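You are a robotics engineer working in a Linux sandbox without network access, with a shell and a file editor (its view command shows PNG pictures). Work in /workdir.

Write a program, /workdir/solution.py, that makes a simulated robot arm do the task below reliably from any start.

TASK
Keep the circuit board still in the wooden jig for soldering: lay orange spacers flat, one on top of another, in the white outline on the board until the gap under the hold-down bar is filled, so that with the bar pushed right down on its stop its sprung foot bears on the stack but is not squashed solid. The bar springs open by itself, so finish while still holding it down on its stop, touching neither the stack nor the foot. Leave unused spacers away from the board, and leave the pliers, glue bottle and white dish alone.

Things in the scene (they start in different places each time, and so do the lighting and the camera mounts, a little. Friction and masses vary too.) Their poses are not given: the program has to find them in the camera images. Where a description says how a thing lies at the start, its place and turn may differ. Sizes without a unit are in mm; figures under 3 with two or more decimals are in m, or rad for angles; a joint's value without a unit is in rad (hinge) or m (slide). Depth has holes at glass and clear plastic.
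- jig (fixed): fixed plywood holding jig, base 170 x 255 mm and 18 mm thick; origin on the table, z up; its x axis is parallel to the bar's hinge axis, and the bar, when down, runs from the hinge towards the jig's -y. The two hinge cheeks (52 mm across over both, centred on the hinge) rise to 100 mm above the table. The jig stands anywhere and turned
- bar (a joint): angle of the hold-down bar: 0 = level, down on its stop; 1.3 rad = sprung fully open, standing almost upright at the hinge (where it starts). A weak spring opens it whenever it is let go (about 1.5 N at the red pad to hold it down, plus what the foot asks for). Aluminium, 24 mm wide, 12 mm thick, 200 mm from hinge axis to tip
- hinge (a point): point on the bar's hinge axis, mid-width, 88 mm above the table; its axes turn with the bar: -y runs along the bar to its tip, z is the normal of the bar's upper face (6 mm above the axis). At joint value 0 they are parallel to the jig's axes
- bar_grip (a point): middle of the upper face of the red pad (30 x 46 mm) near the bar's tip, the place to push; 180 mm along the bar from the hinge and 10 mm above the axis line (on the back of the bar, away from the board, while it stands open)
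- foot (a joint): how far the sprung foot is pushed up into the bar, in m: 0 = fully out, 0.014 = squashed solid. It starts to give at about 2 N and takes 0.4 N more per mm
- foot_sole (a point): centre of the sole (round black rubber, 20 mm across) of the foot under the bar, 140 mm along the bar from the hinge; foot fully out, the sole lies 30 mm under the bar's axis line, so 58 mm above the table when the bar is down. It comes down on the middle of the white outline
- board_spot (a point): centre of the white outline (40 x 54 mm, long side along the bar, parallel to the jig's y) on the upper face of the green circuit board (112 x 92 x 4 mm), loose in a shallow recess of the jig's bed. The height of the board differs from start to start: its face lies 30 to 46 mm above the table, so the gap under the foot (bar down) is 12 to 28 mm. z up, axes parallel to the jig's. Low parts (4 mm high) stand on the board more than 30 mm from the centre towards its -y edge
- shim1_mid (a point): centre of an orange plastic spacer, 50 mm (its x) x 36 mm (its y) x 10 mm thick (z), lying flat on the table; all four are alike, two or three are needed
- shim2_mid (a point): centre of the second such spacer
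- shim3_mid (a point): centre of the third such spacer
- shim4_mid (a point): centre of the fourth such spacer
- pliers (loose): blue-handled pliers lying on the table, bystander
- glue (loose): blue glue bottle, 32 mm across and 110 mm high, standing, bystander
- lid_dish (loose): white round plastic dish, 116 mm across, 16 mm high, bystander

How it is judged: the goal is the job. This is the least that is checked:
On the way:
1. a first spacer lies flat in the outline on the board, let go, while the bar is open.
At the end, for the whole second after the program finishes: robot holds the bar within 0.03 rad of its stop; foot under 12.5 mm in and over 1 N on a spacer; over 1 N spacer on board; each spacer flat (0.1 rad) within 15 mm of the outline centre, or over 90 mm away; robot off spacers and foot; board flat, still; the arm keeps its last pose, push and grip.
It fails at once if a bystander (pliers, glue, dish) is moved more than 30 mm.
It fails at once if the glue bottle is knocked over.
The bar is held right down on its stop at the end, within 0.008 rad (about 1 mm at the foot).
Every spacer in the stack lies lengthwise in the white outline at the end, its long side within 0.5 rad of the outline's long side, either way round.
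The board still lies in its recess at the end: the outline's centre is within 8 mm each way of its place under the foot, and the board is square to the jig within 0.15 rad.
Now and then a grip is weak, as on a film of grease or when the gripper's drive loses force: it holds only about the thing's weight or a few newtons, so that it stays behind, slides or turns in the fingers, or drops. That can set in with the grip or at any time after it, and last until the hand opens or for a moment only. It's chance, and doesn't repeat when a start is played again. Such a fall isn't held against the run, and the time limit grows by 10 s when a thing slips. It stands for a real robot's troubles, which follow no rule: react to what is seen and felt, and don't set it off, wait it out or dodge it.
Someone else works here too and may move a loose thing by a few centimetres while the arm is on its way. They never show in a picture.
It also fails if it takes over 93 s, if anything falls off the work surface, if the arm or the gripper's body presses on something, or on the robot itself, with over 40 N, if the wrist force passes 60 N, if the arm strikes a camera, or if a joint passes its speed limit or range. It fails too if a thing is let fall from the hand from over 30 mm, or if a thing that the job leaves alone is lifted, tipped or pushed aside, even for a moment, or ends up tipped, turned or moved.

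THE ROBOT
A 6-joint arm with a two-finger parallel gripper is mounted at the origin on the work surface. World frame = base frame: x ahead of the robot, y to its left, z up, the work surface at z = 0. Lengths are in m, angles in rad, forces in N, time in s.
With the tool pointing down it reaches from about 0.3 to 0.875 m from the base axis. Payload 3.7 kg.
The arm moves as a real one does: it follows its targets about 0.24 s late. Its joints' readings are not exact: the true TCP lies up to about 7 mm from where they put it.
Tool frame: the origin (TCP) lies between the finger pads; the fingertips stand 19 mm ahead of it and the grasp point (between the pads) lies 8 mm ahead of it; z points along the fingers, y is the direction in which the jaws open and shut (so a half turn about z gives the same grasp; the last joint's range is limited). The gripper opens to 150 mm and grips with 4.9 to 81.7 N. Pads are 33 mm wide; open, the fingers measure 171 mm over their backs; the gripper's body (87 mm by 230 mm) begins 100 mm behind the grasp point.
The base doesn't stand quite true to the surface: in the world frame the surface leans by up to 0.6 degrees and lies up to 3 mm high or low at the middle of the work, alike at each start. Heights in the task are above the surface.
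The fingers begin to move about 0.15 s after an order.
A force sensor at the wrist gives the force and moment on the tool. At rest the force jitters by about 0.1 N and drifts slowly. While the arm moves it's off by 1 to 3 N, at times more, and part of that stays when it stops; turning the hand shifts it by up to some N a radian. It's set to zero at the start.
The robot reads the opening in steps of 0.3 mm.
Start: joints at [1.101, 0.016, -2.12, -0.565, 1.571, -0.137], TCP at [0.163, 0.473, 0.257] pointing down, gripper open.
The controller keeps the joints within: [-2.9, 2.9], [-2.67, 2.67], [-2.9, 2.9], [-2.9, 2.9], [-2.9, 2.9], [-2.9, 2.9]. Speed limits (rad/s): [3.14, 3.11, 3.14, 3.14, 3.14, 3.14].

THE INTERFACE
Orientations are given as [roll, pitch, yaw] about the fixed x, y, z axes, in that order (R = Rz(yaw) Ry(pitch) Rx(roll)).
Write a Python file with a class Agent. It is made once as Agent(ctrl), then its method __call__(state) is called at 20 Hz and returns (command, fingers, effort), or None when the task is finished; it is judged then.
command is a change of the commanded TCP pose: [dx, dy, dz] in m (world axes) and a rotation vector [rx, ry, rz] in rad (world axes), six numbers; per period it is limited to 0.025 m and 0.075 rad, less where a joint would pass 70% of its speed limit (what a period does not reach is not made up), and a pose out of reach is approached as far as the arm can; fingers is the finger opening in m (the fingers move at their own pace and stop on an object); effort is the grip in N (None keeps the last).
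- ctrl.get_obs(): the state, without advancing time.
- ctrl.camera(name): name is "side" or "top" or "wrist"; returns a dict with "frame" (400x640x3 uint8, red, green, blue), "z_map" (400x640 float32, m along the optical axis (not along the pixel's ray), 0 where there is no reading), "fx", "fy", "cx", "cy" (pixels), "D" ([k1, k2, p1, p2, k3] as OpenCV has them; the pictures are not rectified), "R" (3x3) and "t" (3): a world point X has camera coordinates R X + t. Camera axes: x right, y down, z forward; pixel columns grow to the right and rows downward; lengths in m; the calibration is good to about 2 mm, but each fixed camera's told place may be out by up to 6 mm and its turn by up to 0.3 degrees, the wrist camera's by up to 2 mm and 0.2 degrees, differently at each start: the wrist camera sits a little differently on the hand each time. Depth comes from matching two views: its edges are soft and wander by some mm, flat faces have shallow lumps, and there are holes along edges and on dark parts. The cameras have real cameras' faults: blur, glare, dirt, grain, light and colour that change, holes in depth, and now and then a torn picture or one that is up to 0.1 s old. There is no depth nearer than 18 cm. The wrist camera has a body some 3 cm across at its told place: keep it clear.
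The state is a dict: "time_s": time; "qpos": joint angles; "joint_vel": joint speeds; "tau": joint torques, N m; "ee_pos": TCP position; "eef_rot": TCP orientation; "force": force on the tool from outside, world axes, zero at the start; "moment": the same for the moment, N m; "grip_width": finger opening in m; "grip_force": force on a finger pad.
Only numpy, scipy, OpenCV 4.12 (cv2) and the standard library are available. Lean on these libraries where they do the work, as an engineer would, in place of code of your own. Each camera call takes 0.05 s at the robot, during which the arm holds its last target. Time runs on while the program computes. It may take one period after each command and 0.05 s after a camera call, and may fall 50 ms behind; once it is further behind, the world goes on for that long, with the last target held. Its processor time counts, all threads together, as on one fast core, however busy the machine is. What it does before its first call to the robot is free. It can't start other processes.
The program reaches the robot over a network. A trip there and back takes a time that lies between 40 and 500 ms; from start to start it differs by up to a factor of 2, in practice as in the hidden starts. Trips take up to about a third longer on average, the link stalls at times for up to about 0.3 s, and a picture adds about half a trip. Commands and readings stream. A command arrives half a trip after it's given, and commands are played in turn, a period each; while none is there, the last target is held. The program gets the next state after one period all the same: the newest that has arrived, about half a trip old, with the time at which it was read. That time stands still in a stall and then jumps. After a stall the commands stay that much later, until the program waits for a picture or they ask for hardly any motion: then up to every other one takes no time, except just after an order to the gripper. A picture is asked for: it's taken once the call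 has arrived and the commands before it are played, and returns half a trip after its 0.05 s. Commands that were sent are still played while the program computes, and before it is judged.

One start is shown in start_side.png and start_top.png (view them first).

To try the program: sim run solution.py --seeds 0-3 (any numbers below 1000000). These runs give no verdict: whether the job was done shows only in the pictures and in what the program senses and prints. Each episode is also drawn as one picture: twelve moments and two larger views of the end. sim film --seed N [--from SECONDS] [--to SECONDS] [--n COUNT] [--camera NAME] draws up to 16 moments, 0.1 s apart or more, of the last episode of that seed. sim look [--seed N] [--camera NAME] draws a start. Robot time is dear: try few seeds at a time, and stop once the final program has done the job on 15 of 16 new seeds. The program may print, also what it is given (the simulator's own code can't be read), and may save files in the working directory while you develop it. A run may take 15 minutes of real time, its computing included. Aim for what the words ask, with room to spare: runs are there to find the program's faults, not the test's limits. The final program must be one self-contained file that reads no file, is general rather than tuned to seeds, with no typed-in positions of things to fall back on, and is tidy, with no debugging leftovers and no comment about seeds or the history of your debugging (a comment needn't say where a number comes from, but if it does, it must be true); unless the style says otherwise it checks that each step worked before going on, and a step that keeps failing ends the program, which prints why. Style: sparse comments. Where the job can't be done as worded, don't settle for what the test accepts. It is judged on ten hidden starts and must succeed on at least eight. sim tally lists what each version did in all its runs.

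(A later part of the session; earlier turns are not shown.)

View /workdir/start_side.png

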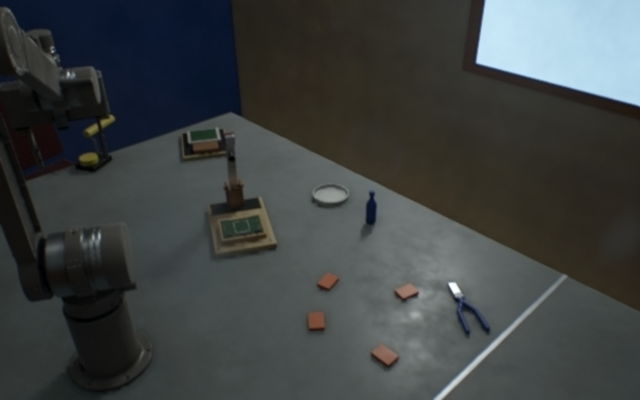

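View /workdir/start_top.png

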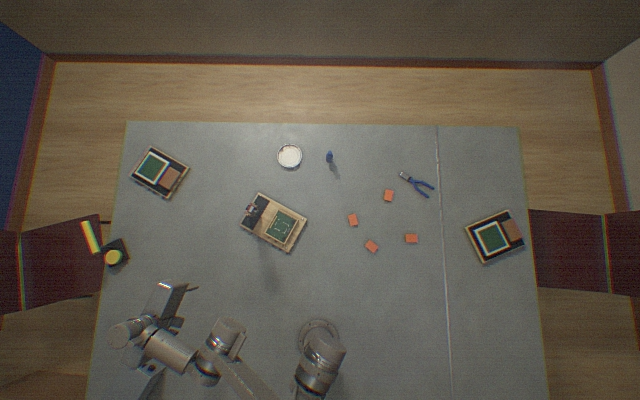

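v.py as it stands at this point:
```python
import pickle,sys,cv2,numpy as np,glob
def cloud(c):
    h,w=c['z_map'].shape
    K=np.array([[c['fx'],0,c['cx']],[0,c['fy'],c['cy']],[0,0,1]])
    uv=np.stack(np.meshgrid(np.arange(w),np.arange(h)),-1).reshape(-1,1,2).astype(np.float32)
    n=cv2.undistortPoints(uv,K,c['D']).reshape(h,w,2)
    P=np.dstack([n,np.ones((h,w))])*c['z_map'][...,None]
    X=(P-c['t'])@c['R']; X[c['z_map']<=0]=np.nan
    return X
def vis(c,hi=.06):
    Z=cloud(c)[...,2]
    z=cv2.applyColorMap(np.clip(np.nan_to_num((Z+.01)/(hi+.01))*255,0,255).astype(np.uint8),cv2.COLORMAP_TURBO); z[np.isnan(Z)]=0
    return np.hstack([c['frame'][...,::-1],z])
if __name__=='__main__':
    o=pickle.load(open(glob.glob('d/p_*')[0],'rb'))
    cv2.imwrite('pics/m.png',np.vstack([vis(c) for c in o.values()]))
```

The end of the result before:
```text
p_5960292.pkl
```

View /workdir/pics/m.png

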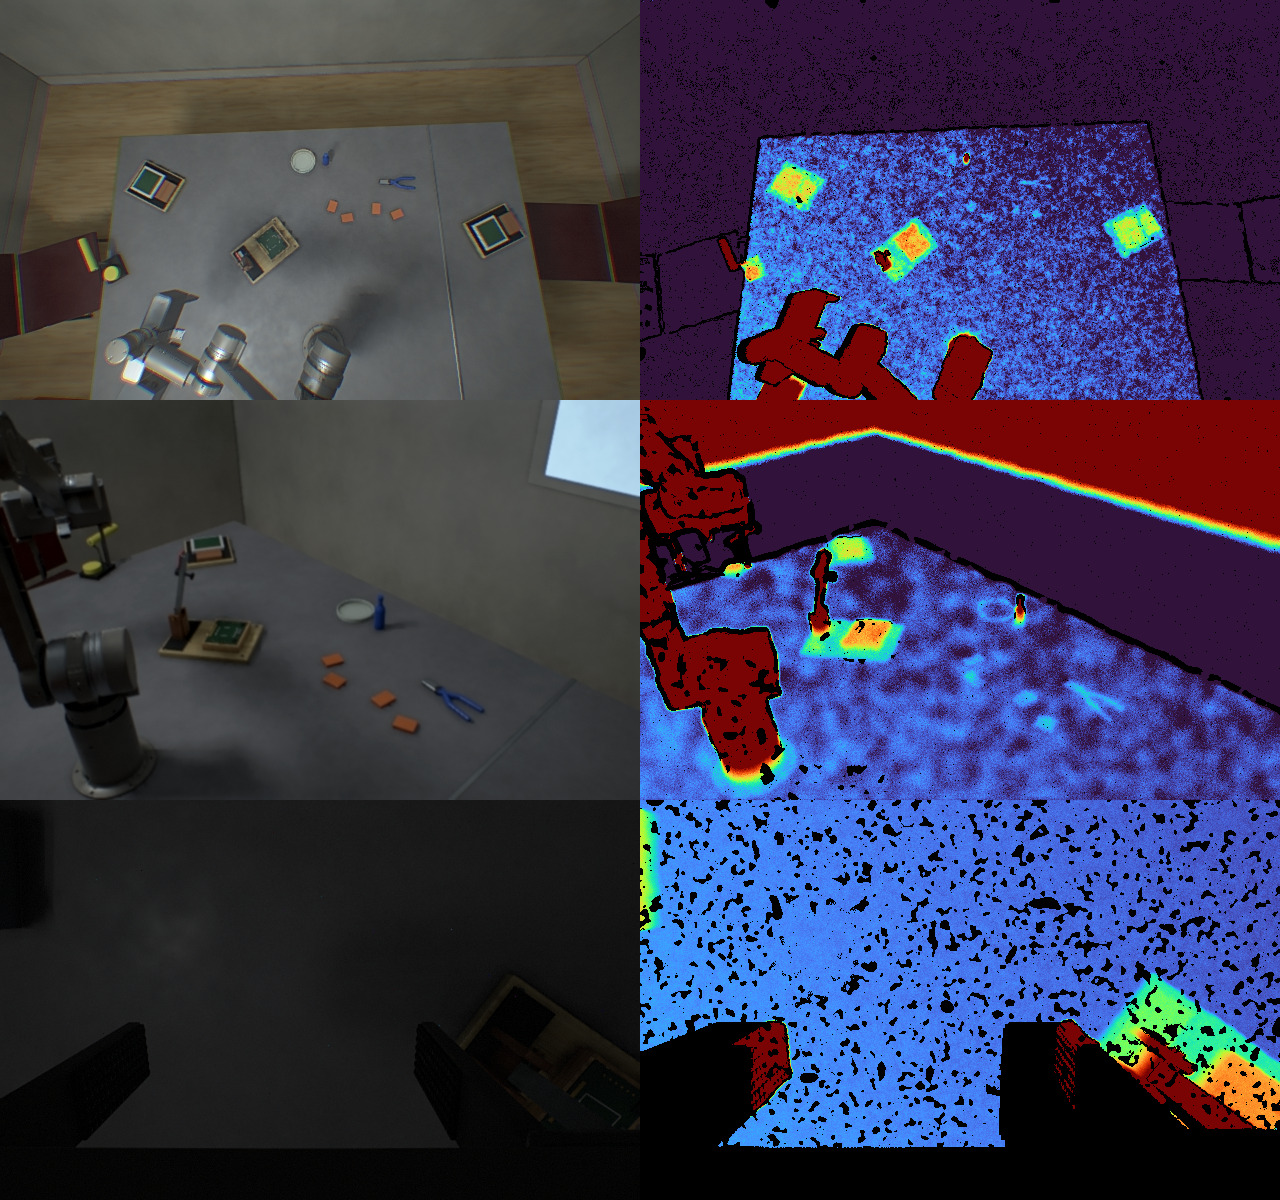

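```bash
cd /workdir; cat > probe2.py <<'E'
import pickle, time
class Agent:
    def __init__(s,c): s.c=c
    def __call__(s,st):
        o={n:s.c.camera(n) for n in ('top','side','wrist')}
        n='d/p_%d.pkl'%(abs(o['top']['t'][0])*1e8%1e6)
        print(n,s.c.get_obs()['time_s'],o['wrist']['frame'].mean())
        pickle.dump(o,open(n,'wb'))
E
sim run probe2.py --seeds 7-14 | grep d/p_; python3 -c "
import pickle,glob,cv2,numpy as np
O=[pickle.load(open(f,'rb')) for f in sorted(glob.glob('d/p_*'))]
T=[np.vstack([cv2.resize(o['top']['frame'][110:310,190:470,::-1],(560,400)),cv2.resize(o['wrist']['frame'][...,::-1],(560,250))]) for o in O]
cv2.imwrite('pics/m.png',np.vstack([np.hstack(T[i:i+3]) for i in (0,3,6)]))"
```

View /workdir/pics/m.png

```text
    d/p_736820.pkl 0.4 70.36225911458334
    d/p_102862.pkl 0.3417 93.3018828125
    d/p_19082.pkl 0.3417 105.75184505208334
    d/p_503483.pkl 0.3667 114.0721328125
    d/p_2249.pkl 0.3417 119.42824479166667
    d/p_728612.pkl 0.3417 21.333388020833333
    d/p_584443.pkl 0.3333 106.44437109375
    d/p_587585.pkl 0.325 96.04991536458333
```

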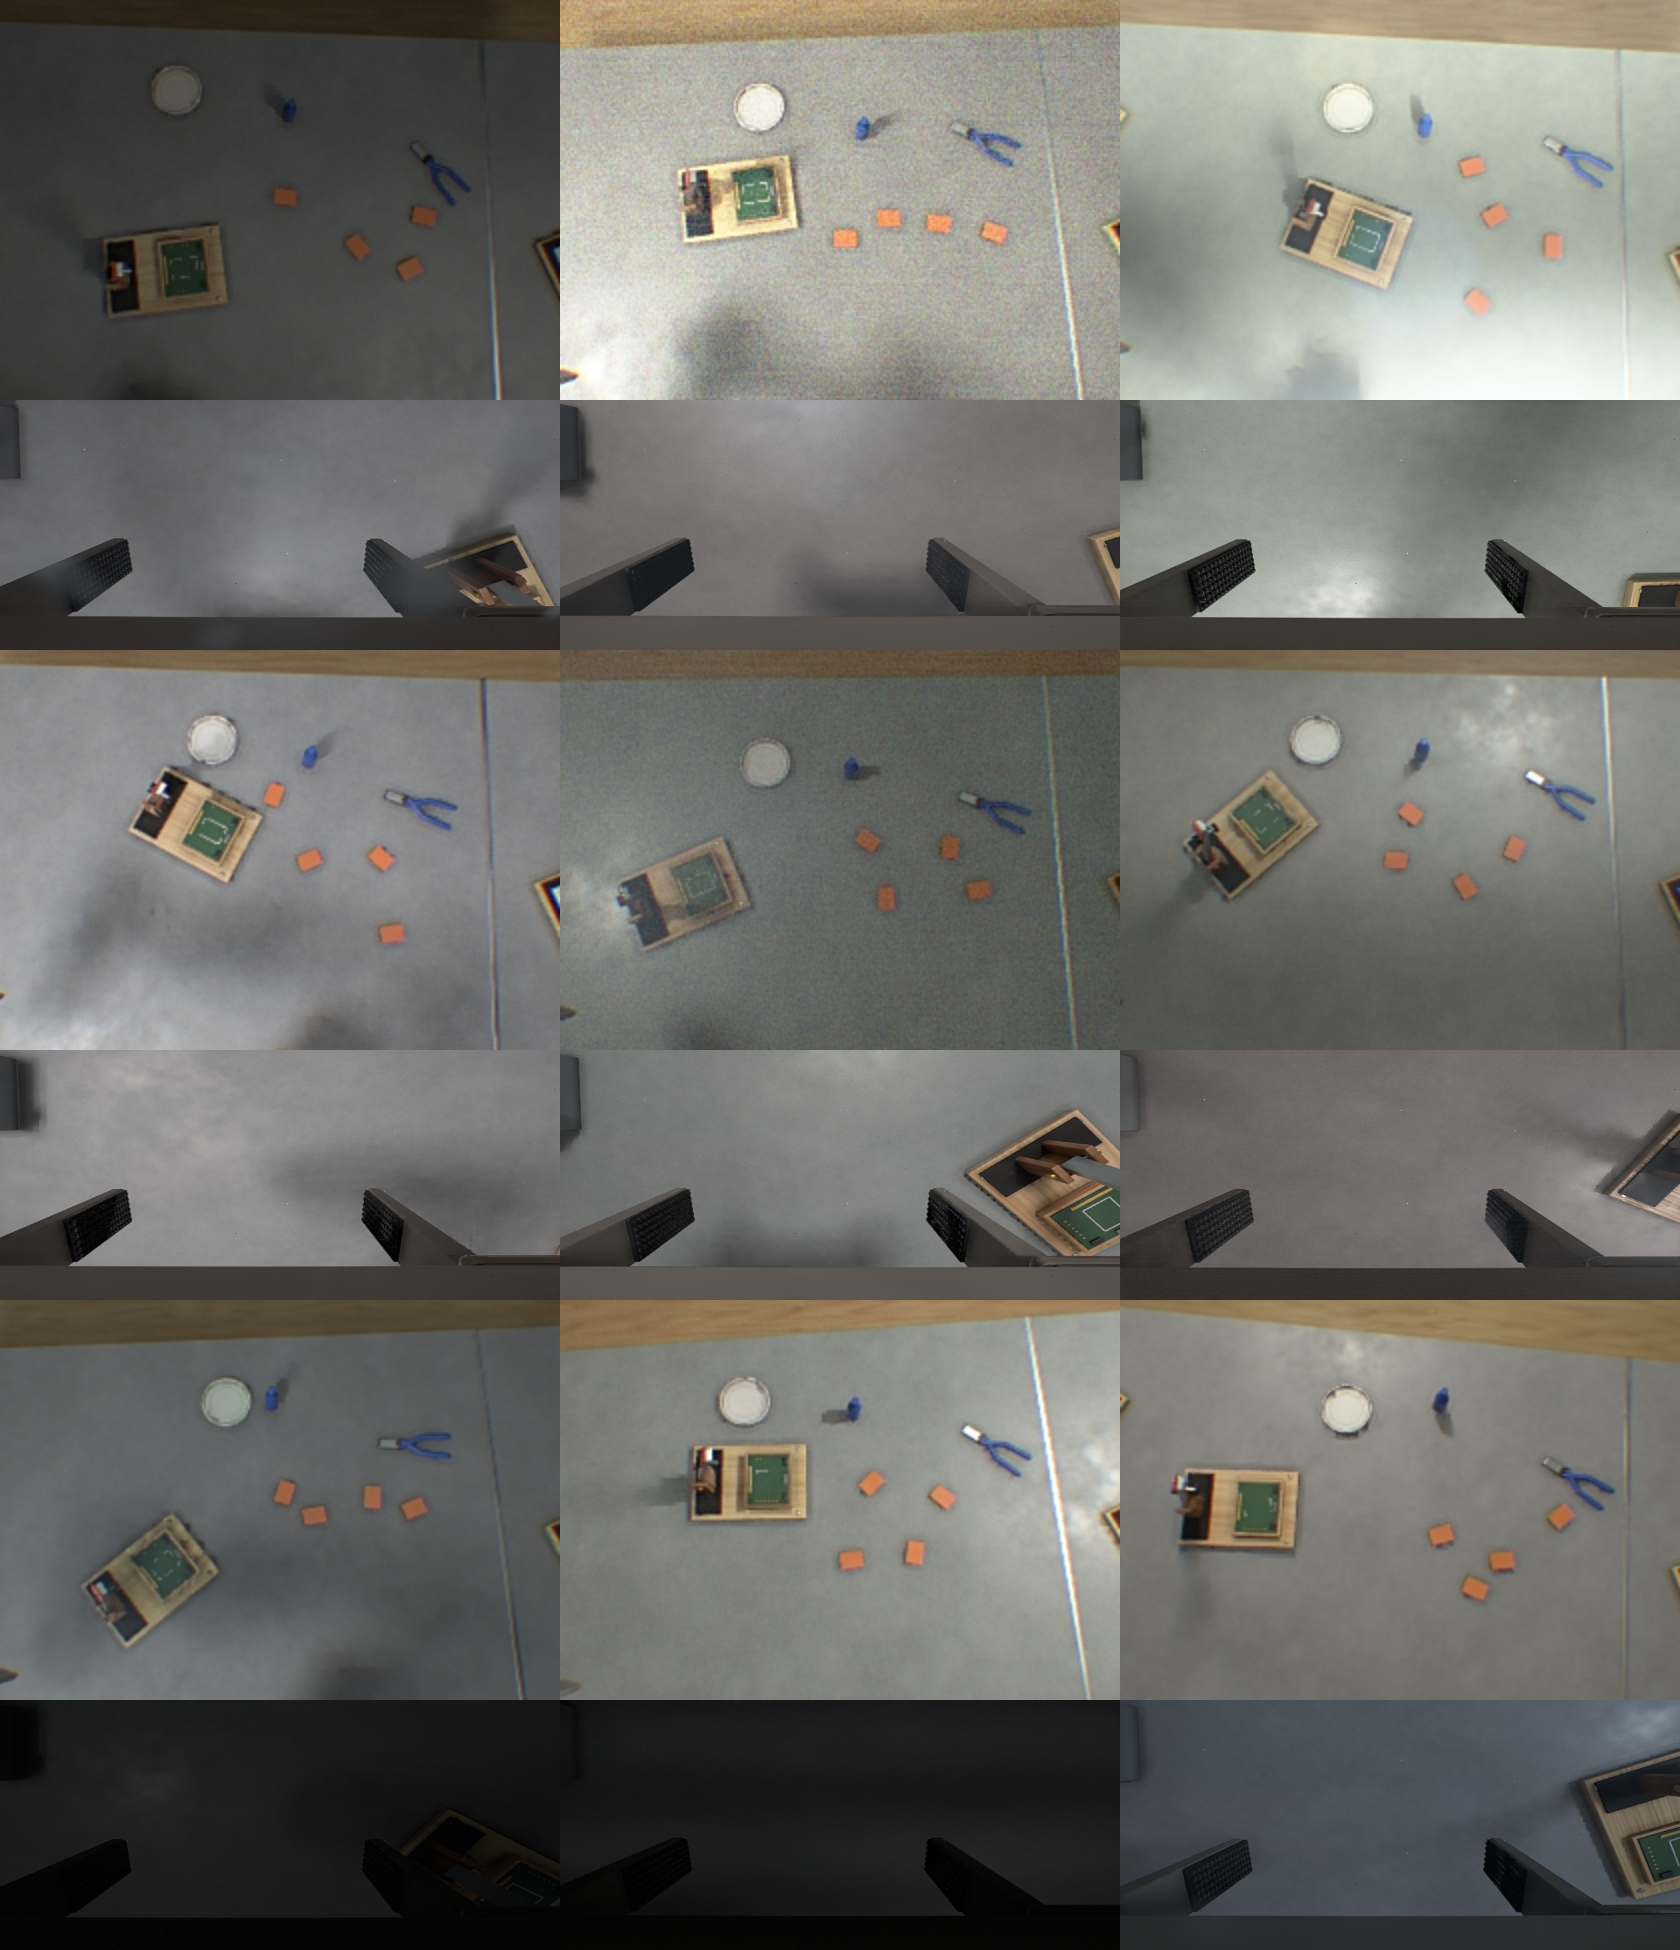

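```bash
cd /workdir; cat > base.py <<'E'
import cv2
import numpy as np
from scipy import ndimage
from scipy.spatial.transform import Rotation
cv2.setNumThreads(1)
def wrap(a,p=2*np.pi): return (a+p/2)%p-p/2
def heading(a): return np.array([np.cos(a),np.sin(a),0.])
class View:
    rays={}
    def __init__(s,c):
        s.K=np.array([[c['fx'],0,c['cx']],[0,c['fy'],c['cy']],[0,0,1]]); s.D=np.asarray(c['D'],float); s.R=c['R']; s.t=c['t']
        key=s.K.tobytes()+s.D.tobytes()
        h,w=c['z_map'].shape
        if key not in s.rays:
            uv=np.stack(np.meshgrid(np.arange(w),np.arange(h)),-1).reshape(-1,1,2).astype(np.float32)
            s.rays[key]=np.dstack([cv2.undistortPoints(uv,s.K,s.D).reshape(h,w,2),np.ones((h,w),np.float32)])
        s.eye=-s.R.T@s.t
        s.dirs=cv2.transform(s.rays[key],s.R.T)
        z=np.where(c['z_map']>0,c['z_map'],np.nan)
        s.xyz=s.dirs*z[...,None]+s.eye.astype(np.float32)
        rgb=cv2.GaussianBlur(c['frame'].astype(np.float32),(0,0),0.8)
        tab=np.abs(s.xyz[::4,::4,2])<0.008
        grey=np.median(rgb[::4,::4][tab],0)
        s.rgb=rgb/grey
        r,g,b=cv2.split(s.rgb); tot=r+g+b+0.15
        s.orange=(r-g)/tot; s.green=(g-r)/tot; s.blue=(b-g)/tot
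    def flat(s,mask,z):
        d=s.dirs[mask]; return s.eye+d*((z-s.eye[2])/d[:,2:])
def coarse(v):
    rad=np.hypot(v.xyz[...,0],v.xyz[...,1]); z=v.xyz[...,2]
    m=(v.green>0.06)&(v.blue<0.02)&(z>0.02)&(z<0.06)&(rad<0.85)
    m=cv2.morphologyEx(m.astype(np.uint8),cv2.MORPH_CLOSE,np.ones((5,5)))
    l,n=ndimage.label(m); k=np.argmax(np.bincount(l.ravel())[1:])+1
    h=np.nanmedian(z[l==k]); c=v.flat(l==k,h).mean(0)
    d=np.linalg.norm(v.xyz[...,:2]-c[:2],axis=2)
    tall=v.xyz[(d<0.19)&(d>0.05)&(z>0.075)&(z<0.3)]
    e=c-np.median(tall,0); yaw=np.arctan2(e[1],e[0])
    a=np.radians(cv2.minAreaRect(v.flat(l==k,h)[:,:2].astype(np.float32))[2])
    l2,n=ndimage.label((v.orange>0.13)&(np.abs(z)<0.03)&(rad<0.85)); S=[]
    for j in range(1,n+1):
        if (l2==j).sum()>40:
            p=v.flat(l2==j,0.01); w,V=np.linalg.eigh(np.cov(p[:,:2].T)); S.append((p.mean(0),np.arctan2(V[1,1],V[0,1]),len(p),np.median(v.orange[l2==j])))
    return c,yaw,yaw+wrap(a-yaw,np.pi/2),(l==k).sum(),len(tall),S
E
cat > t1.py <<'E'
from base import *
import pickle,glob,time
np.set_printoptions(precision=3,suppress=True)
for f in sorted(glob.glob('d/p_*')):
    o=pickle.load(open(f,'rb')); t=time.time(); v=View(o['top']); t1=time.time();r=coarse(v); print(f,r[0],np.array(r[1:5]),t1-t,time.time()-t1)
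    for s in r[5]: print('    ',s[0],np.array(s[1:]))
E
python3 t1.py
cat base.py > probe3.py; cat >> probe3.py <<'E'
import pickle
np.set_printoptions(precision=4,suppress=True)
class Agent:
    def __init__(s,c): s.c=c; s.g=s.run(); s.w=0.15; s.L=[]
    def __call__(s,st):
        s.st=st
        return next(s.g,None)
    def step(s,p):
        d=p-s.p; s.p=p.copy()
        yield [*d[:3],0,0,d[3]],s.w,20
    def move(s,xyz,yaw,v=0.3,wait=12):
        a=s.p.copy(); b=np.r_[xyz,yaw]; n=int(max(np.linalg.norm((b-a)[:3])/v,abs(b[3]-a[3])/1.3,0.4)*1.57*20)+1
        for i in range(1,n+1): yield from s.step(a+(b-a)*(1-np.cos(np.pi*i/n))/2)
        for i in range(wait): yield from s.step(b)
    def snap(s,tag):
        c=s.c.camera('wrist'); st=s.c.get_obs(); s.L.append((tag,c,st))
        R=Rotation.from_euler('xyz',st['eef_rot']).as_matrix()
        print(tag,st['time_s'],st['ee_pos']-s.p[:3],st['eef_rot'],st['qpos'],st['force'],st['grip_width'],st['grip_force'],R.T@(-c['R'].T@c['t']-st['ee_pos']))
        pickle.dump(s.L,open('d/w.pkl','wb'))
        return View(c)
    def run(s):
        s.p=np.r_[s.st['ee_pos'],s.st['eef_rot'][2]]
        c,_,yaw,_,_,S=coarse(View(s.c.camera('top')))
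        yield from s.move([*s.p[:2],0.34],s.p[3],wait=0)
        h=heading(yaw); c[2]=0
        yield from s.move(c+h*0.02+[0,0,.34],yaw); s.snap('hi')
        yield from s.move(c+h*0.02+[0,0,.2],yaw); s.snap('mid')
        yield from s.move(c+h*0.01+[0,0,.12],yaw); s.snap('lo')
        yield from s.move(c+h*0.05+[0,0,.18],yaw,wait=0)
        p,a=min(S,key=lambda q:q[0][0])[:2]; a=yaw+wrap(a-yaw,np.pi)
        if np.arctan2(p[1],p[0])-a>2.8: a+=np.pi
        s.w=0.065
        yield from s.move([*p[:2],.18],a,wait=0)
        yield from s.move([*p[:2],.09],a); v=s.snap('sp')
        z=v.xyz[...,2]; d=np.linalg.norm(v.xyz[...,:2]-p[:2],axis=2)
        z0=np.median(z[(d>0.045)&(d<0.08)&(z<0.02)])
        q=v.flat(v.orange>0.13,z0+.01); q=q[np.linalg.norm(q[:,:2]-p[:2],axis=1)<0.045]; p=q.mean(0); print(p,z0)
        yield from s.move([*p[:2],z0+.026],a); s.snap('down')
        f0=s.st['force'].copy()
        for i in range(60):
            yield from s.step(s.p-[0,0,0.0003,0]); print('t',s.p[2]-z0-.019,s.st['ee_pos'][2]-z0-.019,s.st['force']-f0)
            if s.st['force'][2]-f0[2]>3: break
        for i in range(14):
            yield from s.step(s.p); print('h',s.p[2]-z0-.019,s.st['ee_pos'][2]-z0-.019,s.st['force']-f0)
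        yield from s.move([*p[:2],s.st['ee_pos'][2]+.002],a,wait=3)
        s.w=0.0
        for i in range(14):
            yield from s.step(s.p); print(s.st['grip_width'],s.st['grip_force'],s.st['force']-f0)
        s.snap('grip')
        yield from s.move([*p[:2],.12],a); s.snap('lift')
        yield from s.move(c+h*0.06+[0,0,.12],yaw,wait=0)
        yield from s.move(c+[0,0,.1],yaw); s.snap('over')
E
sim run probe3.py --seeds 8
```

```bash
cd /workdir; python3 -c "
from v import *
L=pickle.load(open('d/w.pkl','rb'))
T=[vis(c) for t,c,s in L]
cv2.imwrite('pics/m.png',np.vstack(T[:4]));cv2.imwrite('pics/m2.png',np.vstack(T[4:]))"
```

View /workdir/pics/m.png

View /workdir/pics/m2.png

```text
d/p_102862.pkl [0.409 0.133 0.037] [ -1.452  -1.459 369.     78.   ] 0.07323598861694336 0.019755125045776367
     [ 0.576 -0.085  0.01 ] [ 1.372 84.     0.189]
     [ 0.54 -0.4   0.01] [ 1.468 83.     0.191]
     [ 0.468 -0.249  0.01 ] [-2.415 83.     0.187]
     [ 0.421 -0.699  0.01 ] [ -2.793 102.      0.207]
     [ 0.422 -0.366  0.01 ] [ 1.953 78.     0.178]
d/p_19082.pkl [0.596 0.136 0.048] [ -1.46  -1.53 349.   140.  ] 0.008694171905517578 0.016630887985229492
     [ 0.531 -0.161  0.01 ] [ 1.511 55.     0.149]
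     [ 0.515 -0.273  0.01 ] [ 1.282 54.     0.15 ]
     [ 0.426 -0.692  0.01 ] [-2.758 72.     0.173]
     [ 0.487 -0.398  0.01 ] [ 1.187 47.     0.14 ]
     [ 0.489 -0.061  0.01 ] [ 1.661 50.     0.144]
d/p_2249.pkl [0.469 0.035 0.033] [-1.84 -1.51 17.   85.  ] 0.00608515739440918 0.014719009399414062
     [ 0.654 -0.204  0.01 ] [ 1.875 56.     0.157]
     [ 0.545 -0.259  0.01 ] [ 2.135 60.     0.16 ]
     [ 0.483 -0.393  0.01 ] [-3.101 54.     0.155]
d/p_503483.pkl [0.58  0.087 0.038] [ -1.985  -2.037 344.     59.   ] 0.005903005599975586 0.015002727508544922
     [ 0.673 -0.052  0.01 ] [ 2.852 74.     0.188]
     [ 0.531 -0.298  0.01 ] [ 0.947 80.     0.186]
     [ 0.523 -0.136  0.01 ] [ 2.007 76.     0.182]
     [ 0.419 -0.692  0.01 ] [-2.786 95.     0.201]
     [ 0.363 -0.322  0.01 ] [ 1.717 76.     0.18 ]
d/p_584443.pkl [ 0.441 -0.708  0.039] [nan nan 51.  0.] 0.00585627555847168 0.015547513961791992
     [ 0.581 -0.112  0.01 ] [ 0.981 65.     0.17 ]
     [ 0.564 -0.298  0.01 ] [ 3.    74.     0.178]
     [ 0.424 -0.693  0.01 ] [-2.791 96.     0.179]
     [ 0.468 -0.358  0.01 ] [ 1.779 74.     0.174]
     [ 0.451 -0.151  0.01 ] [ 3.08  70.     0.177]
d/p_587585.pkl [0.603 0.245 0.044] [ -0.789  -0.849 283.    161.   ] 0.006761312484741211 0.01584458351135254
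     [ 0.63  -0.083  0.01 ] [ 0.9   52.     0.155]
     [ 0.554 -0.319  0.01 ] [ 2.753 45.     0.148]
     [ 0.521 -0.051  0.01 ] [ 1.554 64.     0.164]
     [ 0.466 -0.208  0.01 ] [-2.622 62.     0.16 ]
d/p_5960292.pkl [0.428 0.214 0.039] [ -0.89   -0.933 357.    115.   ] 0.006503582000732422 0.017559528350830078
     [ 0.583 -0.056  0.01 ] [ 2.69  76.     0.174]
     [ 0.564 -0.255  0.01 ] [ 3.028 68.     0.17 ]
     [ 0.534 -0.348  0.01 ] [ 1.912 73.     0.174]
     [ 0.528 -0.121  0.01 ] [ 1.728 75.     0.168]
     [ 0.412 -0.682  0.01 ] [-2.742 80.     0.193]
d/p_728612.pkl [0.622 0.102 0.039] [ -1.568  -1.628 305.    130.   ] 0.006648540496826172 0.016147136688232422
     [0.609 0.214 0.01 ] [ 3.092 41.     0.158]
     [ 0.597 -0.13   0.01 ] [ 2.36  71.     0.178]
     [ 0.551 -0.286  0.01 ] [ 0.818 65.     0.161]
     [ 0.419 -0.69   0.01 ] [-2.793 88.     0.198]
     [ 0.433 -0.211  0.01 ] [ 2.947 74.     0.174]
     [ 0.428 -0.068  0.01 ] [ 1.627 80.     0.185]
d/p_736820.pkl [0.522 0.272 0.022] [ -1.433  -1.545 306.    119.   ] 0.005967378616333008 0.015785932540893555
     [0.51  0.381 0.01 ] [-3.05  87.     0.196]
     [ 0.575 -0.404  0.01 ] [ 2.44  69.     0.175]
     [ 0.504 -0.141  0.01 ] [ 1.939 75.     0.172]
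     [ 0.461 -0.279  0.01 ] [ 1.757 80.     0.176]
     [ 0.422 -0.697  0.01 ] [ -2.785 108.      0.222]
     [ 0.395 -0.224  0.01 ] [ 1.386 83.     0.175]
seed 8: stopped at 13.81 s: the program stopped with an error, or used up its computing time (13.81 s)
  peaks (forces smoothed over 0.04 s; joint_speed as a share of its limit): {'wrist_N': 1.31, 'joint_speed': 0.31}
  printed:
    /workdir/probe3.py:80: RuntimeWarning: Mean of empty slice.
      q=v.flat(v.orange>0.13,z0+.01); q=q[np.linalg.norm(q[:,:2]-p[:2],axis=1)<0.045]; p=q.mean(0); print(p,z0)
    numpy/_core/_methods.py:136: RuntimeWarning: invalid value encountered in divide
      ret = um.true_divide(
    Traceback (most recent call last):
      File "/workdir/probe3.py", line 50, in __call__
        return next(s.g,None)
      File "/workdir/probe3.py", line 81, in run
        yield from s.move([*p[:2],z0+.026],a); s.snap('down')
        ^^^^^^^^^^^^^^^^^^^^^^^^^^^^^^^^^^^^^
      File "/workdir/probe3.py", line 55, in move
        a=s.p.copy(); b=np.r_[xyz,yaw]; n=int(max(np.linalg.norm((b-a)[:3])/v,abs(b[3]-a[3])/1.3,0.4)*1.57*20)+1
                                          ~~~^^^^^^^^^^^^^^^^^^^^^^^^^^^^^^^^^^^^^^^^^^^^^^^^^^^^^^^^^^^^^^^^^
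    ValueError: cannot convert float NaN to integer
    hi 4.7833 [-0.0002  0.0005  0.0002] [ 3.1415 -0.     -1.4575] [ 0.1077 -0.2652 -2.0761 -0.24    1.5708  1.5652] [ 1.3427  3.3881 -0.2197] 0.149894 0.0 [ 0.0786  0.0204 -0.1874]
    mid 6.2583 [0.0004 0.0001 0.0009] [-3.1405 -0.     -1.4592] [ 0.1068 -0.0538 -2.4104 -0.787   1.5708  1.5661] [1.2541 3.2086 0.3459] 0.149894 0.0 [ 0.0787  0.0203 -0.1877]
    lo 7.6417 [0.0003 0.0001 0.0008] [-3.1406  0.     -1.4593] [ 0.1304  0.2111 -2.5438 -1.1851  1.5708  1.5897] [1.2277 3.1642 0.0644] 0.149894 0.0 [ 0.0788  0.0203 -0.1876]
    sp 13.7917 [ 0.0002 -0.0001  0.0016] [-3.1404  0.0001 -2.7925] [-1.112   0.9091 -1.2481 -0.5876  1.5708  1.6806] [2.5326 1.9229 0.1946] 0.064964 0.0 [ 0.0787  0.0203 -0.1879]
    [nan nan nan] -0.00036859512
seed 8 drawn, picture: /workdir/pics/film_10_8.png
1 run
numpy/_core/fromnumeric.py:3860: RuntimeWarning: Mean of empty slice.
  return _methods._mean(a, axis=axis, dtype=dtype,
numpy/_core/_methods.py:136: RuntimeWarning: invalid value encountered in divide
  ret = um.true_divide(
```

```text
Traceback (most recent call last):
  File "<string>", line 5, in <module>
    cv2.imwrite('pics/m.png',np.vstack(T[:4]));cv2.imwrite('pics/m2.png',np.vstack(T[4:]))
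                                                                         ~~~~~~~~~^^^^^^^
ValueError: need at least one array to concatenate
```

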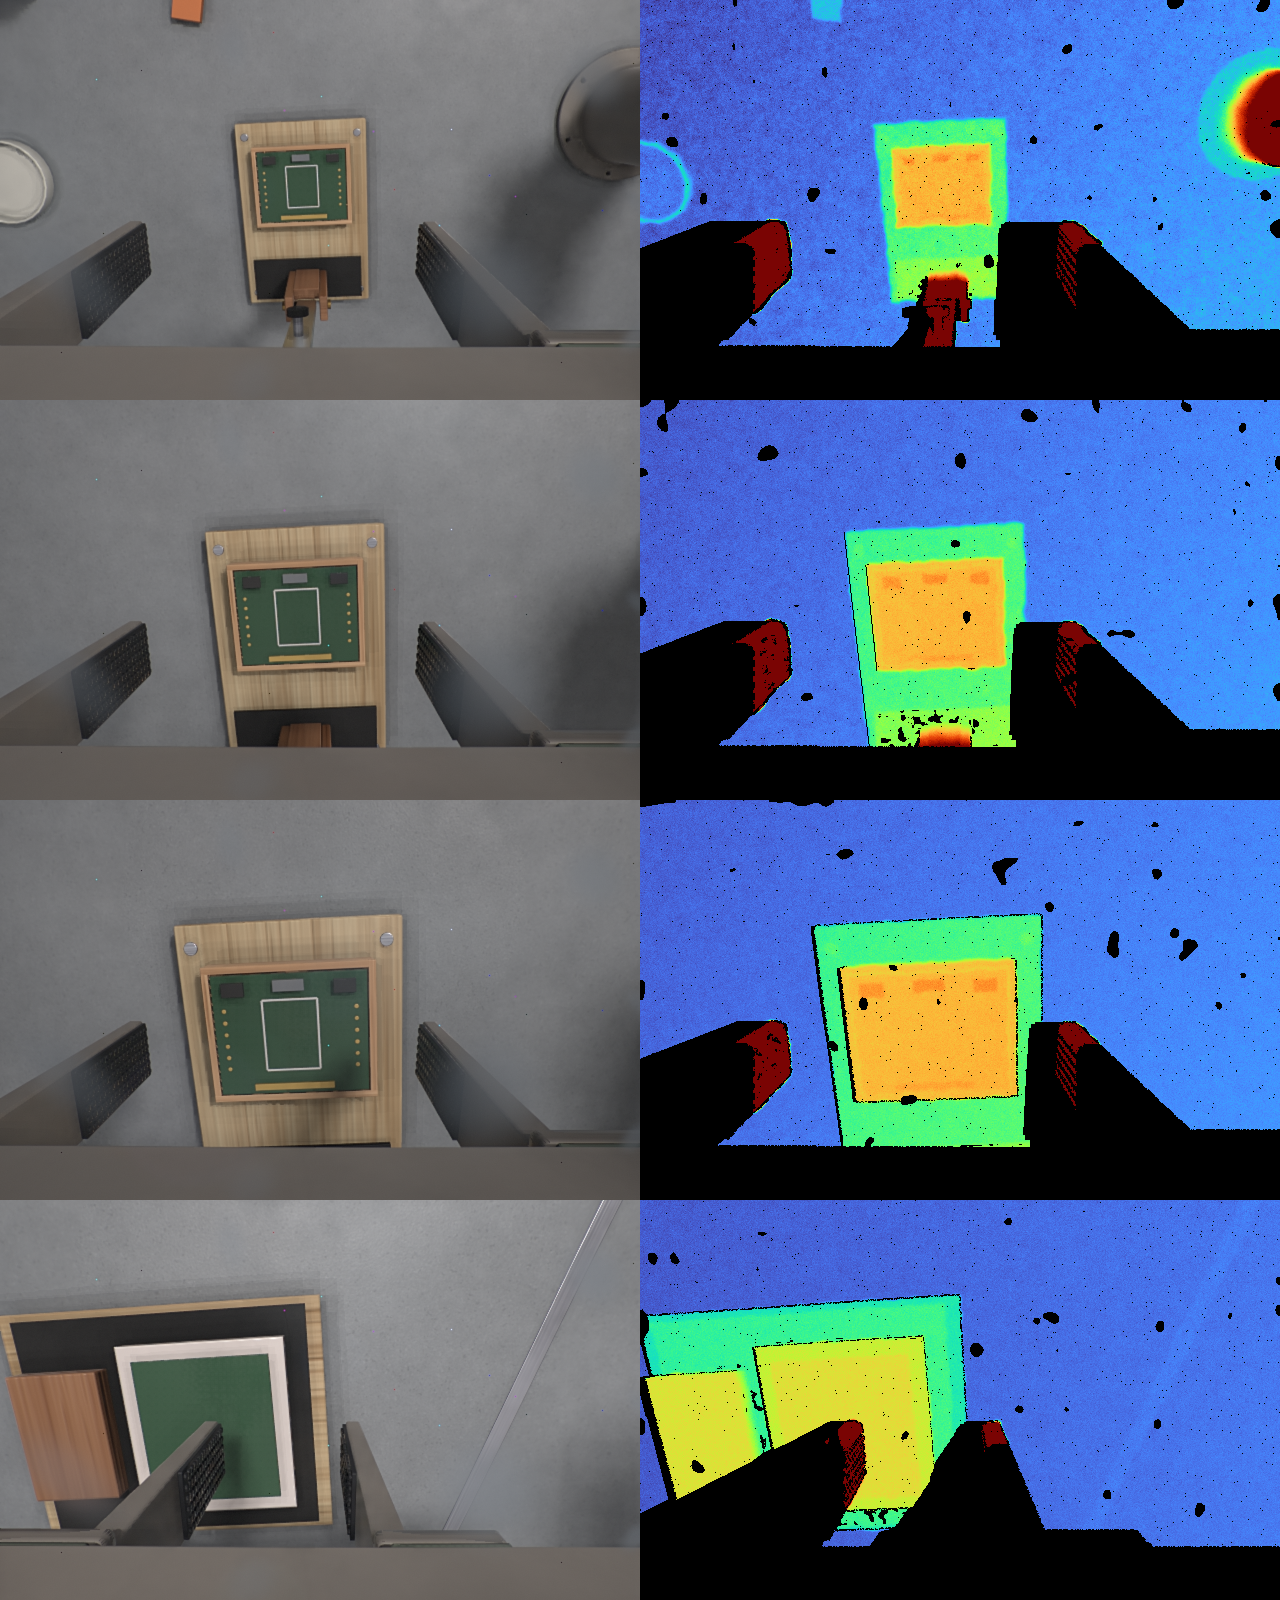

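```text
The path /workdir/pics/m2.png does not exist. Please provide a valid path.
```

```bash
cd /workdir; cat > t2.py <<'E'
from base import *
import pickle
np.set_printoptions(precision=4,suppress=True)
L=pickle.load(open('d/w.pkl','rb'))
def ortho(v,img,c,yaw,n,res):
    g=(np.arange(2*n+1)-n)*res; U,V=np.meshgrid(g,g)
    P=c+U[...,None]*heading(yaw)+V[...,None]*heading(yaw+np.pi/2)
    uv=cv2.projectPoints(P.reshape(-1,3),cv2.Rodrigues(v.R)[0],v.t,v.K,v.D)[0].reshape(2*n+1,2*n+1,2).astype(np.float32)
    return cv2.remap(img,uv,None,cv2.INTER_LINEAR)
T=[]
for tag,cam,st in L[:3]:
    v=View(cam); c,yaw=np.array([0.409,0.133,0.04]),-1.459
    d=np.linalg.norm(v.xyz[...,:2]-c[:2],axis=2); z=v.xyz[...,2]
    P=v.xyz[(d<0.25)&(abs(z)<0.009)]; A=np.c_[P[:,:2]-c[:2],np.ones(len(P))]; k=np.linalg.lstsq(A,P[:,2])[0]
    h=z-((v.xyz[...,:2]-c[:2])@k[:2]+k[2])
    print(tag,k,np.std(A@k-P[:,2]),'board',np.nanmedian(h[d<0.025]),np.nanstd(h[d<0.025]),'base',np.median(h[(abs(h-.018)<.003)&(d<.12)]))
    c[2]=np.nanmedian(z[d<.025]); m=(v.green>0.06)&(d<.09); r=cv2.minAreaRect(v.flat(m,c[2])[:,:2].astype(np.float32)); print(r)
    c[:2]=r[0]; yaw+=wrap(np.radians(r[2])-yaw,np.pi/2)
    loc=(v.xyz-c)@np.c_[heading(yaw),heading(yaw+np.pi/2)]
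    for nm,mm in (('base',(abs(h-.018)<.003)),('bed',abs(h-(c[2]-k[2]))<.003),('tall',(h>.06)&(h<.11))):
        mm=mm&(d<.22)&((d<.1)|(nm!='bed'))
        if mm.any(): print(nm,np.percentile(loc[mm],[.3,99.7],axis=0).T.ravel())
    T.append(np.vstack([ortho(v,cam['frame'][...,::-1],c,yaw,250,.00025),ortho(v,cv2.applyColorMap(np.clip(v.orange*800,0,255).astype(np.uint8),cv2.COLORMAP_TURBO),c,yaw,250,.001)]))
    if tag=='hi':
        for nm,(x,y) in dict(sp=(187,8),cheek=(305,280),cheek2=(322,300),rim=(300,226),wood=(300,240)).items(): print(nm,v.rgb[y,x],v.orange[y,x])
    R=Rotation.from_euler('xyz',st['eef_rot']).as_matrix(); t=(v.xyz-st['ee_pos'])@R
    for sg in (1,-1):
        f=t[(abs(t[...,2])<.04)&(t[...,1]*sg>0.05)&(abs(t[...,0])<.05)&(abs(t[...,1])<.1)]; print('finger',np.percentile(f,[1,99],axis=0).T.ravel())
cv2.imwrite('pics/m.png',np.hstack(T))
E
python3 t2.py; sed -i 's/p,a=min(S,key=lambda q:q\[0\]\[0\])/p,a=min(S,key=lambda q:np.hypot(*q[0][:2]))/; /snap(.mid.)/d; /snap(.lo.)/d; s/d\/w.pkl/d\/w2.pkl/' probe3.py; sim run probe3.py --seeds 8;  python3 -c "
from v import *
L=pickle.load(open('d/w2.pkl','rb'))
T=[vis(c,s['ee_pos'][2]+.01) for t,c,s in L]
cv2.imwrite('pics/m2.png',np.vstack(T[2:]))"
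```

View /workdir/pics/m.png

View /workdir/pics/m2.png

```text
hi [-0.0089  0.0046  0.0006] 0.0012963721390195587 board 0.03681435194491945 0.000984822297903299 base 0.017956639030659277
((0.4081575572490692, 0.1382448971271515), (0.10976725816726685, 0.0890263020992279), 8.98767375946045)
base [-0.1689  0.0808 -0.0833  0.0831]
bed [-0.0513  0.0503 -0.0595  0.0605]
tall [-0.1633 -0.1187 -0.0285  0.0283]
sp [1.5891 0.9502 0.6174] 0.1932183
cheek [0.8706 0.6082 0.4402] 0.12682678
cheek2 [1.077  0.7893 0.5993] 0.1099948
rim [0.9933 0.8183 0.6269] 0.06761463
wood [1.4232 1.2496 0.9841] 0.04558499
finger [-0.0133  0.0163  0.0741  0.0883 -0.0218  0.0261]
finger [-0.0185  0.0163 -0.0838 -0.0738 -0.0223  0.0244]
mid [-0.009   0.0048  0.0004] 0.0009704922223730678 board 0.03687723716724258 0.0007712426741697298 base 0.017951319295680328
((0.4082791209220886, 0.13738229870796204), (0.1104569211602211, 0.09062737226486206), 8.995223999023438)
base [-0.1446  0.0808 -0.0836  0.0842]
bed [-0.0519  0.051  -0.0611  0.0612]
tall [-0.1224  0.0176 -0.1104  0.161 ]
finger [-0.0132  0.016   0.074   0.0876 -0.022   0.0221]
finger [-0.0192  0.0165 -0.0837 -0.074  -0.0226  0.0237]
lo [-0.0091  0.0046  0.0003] 0.0008114363517325601 board 0.036869012145970215 0.0006937875462618169 base 0.01796418481828398
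((0.4082657992839813, 0.137256920337677), (0.11084046214818954, 0.0914454236626625), 9.061498641967773)
base [-0.1054  0.0812 -0.0832  0.0836]
bed [-0.0519  0.0515 -0.0609  0.0616]
tall [-0.0178  0.0343 -0.093   0.0995]
finger [-0.0131  0.0161  0.0741  0.0866 -0.0216  0.0242]
finger [-0.0196  0.0165 -0.0843 -0.0738 -0.0226  0.0266]
seed 8: stopped at 12.41 s: the force at the wrist passed 60 N (12.41 s)
  peaks (forces smoothed over 0.04 s; joint_speed as a share of its limit): {'wrist_N': 60.34, 'joint_speed': 0.32}; upsets: ['shim1 was moved 16 mm at 9.5 s']
  printed:
    hi 4.7833 [-0.0002  0.0005  0.0002] [ 3.1415 -0.     -1.4575] [ 0.1077 -0.2652 -2.0761 -0.24    1.5708  1.5652] [ 1.3427  3.3881 -0.2197] 0.149894 0.0 [ 0.0786  0.0204 -0.1874]
    sp 8.8667 [0.0003 0.     0.0009] [-3.1407  0.0002 -2.415 ] [-0.6185  0.4547 -2.2758 -1.1606  1.5708  1.7965] [2.6619 2.5931 0.0636] 0.064964 0.0 [ 0.0787  0.0203 -0.1877]
    [ 0.4688 -0.2411  0.0095] -0.0005120337
    down 10.25 [ 0.0002 -0.      0.0007] [-3.1409  0.0002 -2.4152] [-0.6045  0.6506 -2.3113 -1.3918  1.5708  1.8106] [2.6984 2.3722 0.1691] 0.064964 0.0 [ 0.0787  0.0203 -0.1876]
    t 0.006700000536441802 0.0075669008680176245 [ 0.1805 -0.1413  0.1855]
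    t 0.0064000005364418 0.0074939963415625 [ 0.4034 -0.1779  0.0987]
    t 0.0061000005364417985 0.007435672802673269 [0.1034 0.1582 0.1195]
    t 0.005800000536441797 0.0073513099400611785 [ 0.1255 -0.2163  0.2429]
    t 0.005500000536441795 0.007176005161396284 [ 0.0707 -0.0771 -0.0921]
    t 0.0052000005364417935 0.0069626826263501015 [ 0.0026 -0.0971 -0.0815]
    t 0.004900000536441792 0.0067016121959070155 [ 0.3923 -0.0923  0.2518]
    t 0.00460000053644179 0.00642312396603039 [ 0.1834 -0.1263  0.3094]
    t 0.0043000005364417886 0.006120922671239412 [ 0.1443 -0.0077  0.2225]
    t 0.004000000536441787 0.005833657898873069 [ 0.319  -0.1338 -0.0352]
    t 0.0037000005364417853 0.005532496089637972 [ 0.3153 -0.17    0.2543]
    t 0.0034000005364417836 0.0052463435396413495 [ 0.0305 -0.2111  0.0686]
    t 0.003100000536441782 0.004962750783083312 [ 0.1516 -0.2607 -0.186 ]
    t 0.0028000005364417803 0.004728150809851492 [-0.2093 -0.2637 -0.0242]
    t 0.0025000005364417786 0.004446365956333426 [ 0.3903 -0.268   0.1139]
    t 0.002200000536441777 0.004300090588819472 [0.3759 0.0836 0.0406]
    t 0.0019000005364417753 0.004300090588819472 [0.3759 0.0836 0.0406]
    t 0.0016000005364417737 0.004300090588819472 [0.3759 0.0836 0.0406]
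    t 0.001300000536441772 0.004300090588819472 [0.3759 0.0836 0.0406]
    t 0.0010000005364417704 0.0029666322250186013 [ 0.3239 -0.083   0.1214]
    t 0.0007000005364417687 0.0027945047309145266 [ 0.2806 -0.0665  0.1304]
    t 0.00040000053644176706 0.0026437123500312153 [ 0.2409 -0.2769 -0.1462]
    t 0.0001000005364417654 0.0025412289115202893 [ 0.3019 -0.0563 -0.083 ]
    t -0.00019999946355823625 0.002436252153849898 [ 0.1797  0.0349 -0.1358]
    t -0.0004999994635582379 0.002271381802170295 [ 0.4134 -0.1538 -0.1497]
    t -0.0007999994635582396 0.0020879579863352857 [ 0.4507 -0.215   0.0367]
    t -0.0010999994635582412 0.0017909583719928727 [ 0.3331 -0.0444  0.0596]
    t -0.0013999994635582429 0.001504049824240461 [ 0.462  -0.1725 -0.3301]
    t -0.0016999994635582445 0.0012608182554445582 [ 0.1502 -0.3913 -0.0929]
    t -0.001999999463558246 0.0009130269101304996 [ 0.3425 -0.1616  0.1679]
    t -0.002299999463558248 0.0006718202640230986 [ 0.2335 -0.4165  0.3073]
    t -0.0025999994635582495 0.00031913427889656773 [ 0.2598 -0.1425  0.1519]
    t -0.002899999463558251 7.586559811370228e-05 [ 0.3363 -0.3323  0.1904]
    t -0.0031999994635582493 -0.00022803768446996373 [ 0.381  -0.1889 -0.1803]
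    t -0.0034999994635582492 -0.0003145659501302238 [-6.9484  4.1778 15.7246]
    h -0.0034999994635582492 -0.0002918024065803014 [-7.5617  4.0119 17.5686]
    h -0.0034999994635582492 -0.0003012722160529585 [-10.507    5.9169  23.8505]
    h -0.0034999994635582492 -0.00031111219843710236 [-13.5641   7.384   29.8299]
    h -0.0034999994635582492 -0.0003067147147102524 [-16.8162   9.3577  36.7412]
    h -0.0034999994635582492 -0.00030240659213314966 [-19.3559  10.5814  42.7618]
    h -0.0034999994635582492 -0.00029778393137433815 [-21.4671  12.0199  47.6596]
    h -0.0034999994635582492 -0.00030284644912259226 [-23.7     13.3298  52.0141]
seed 8 drawn, picture: /workdir/pics/film_11_8.png
1 run
```

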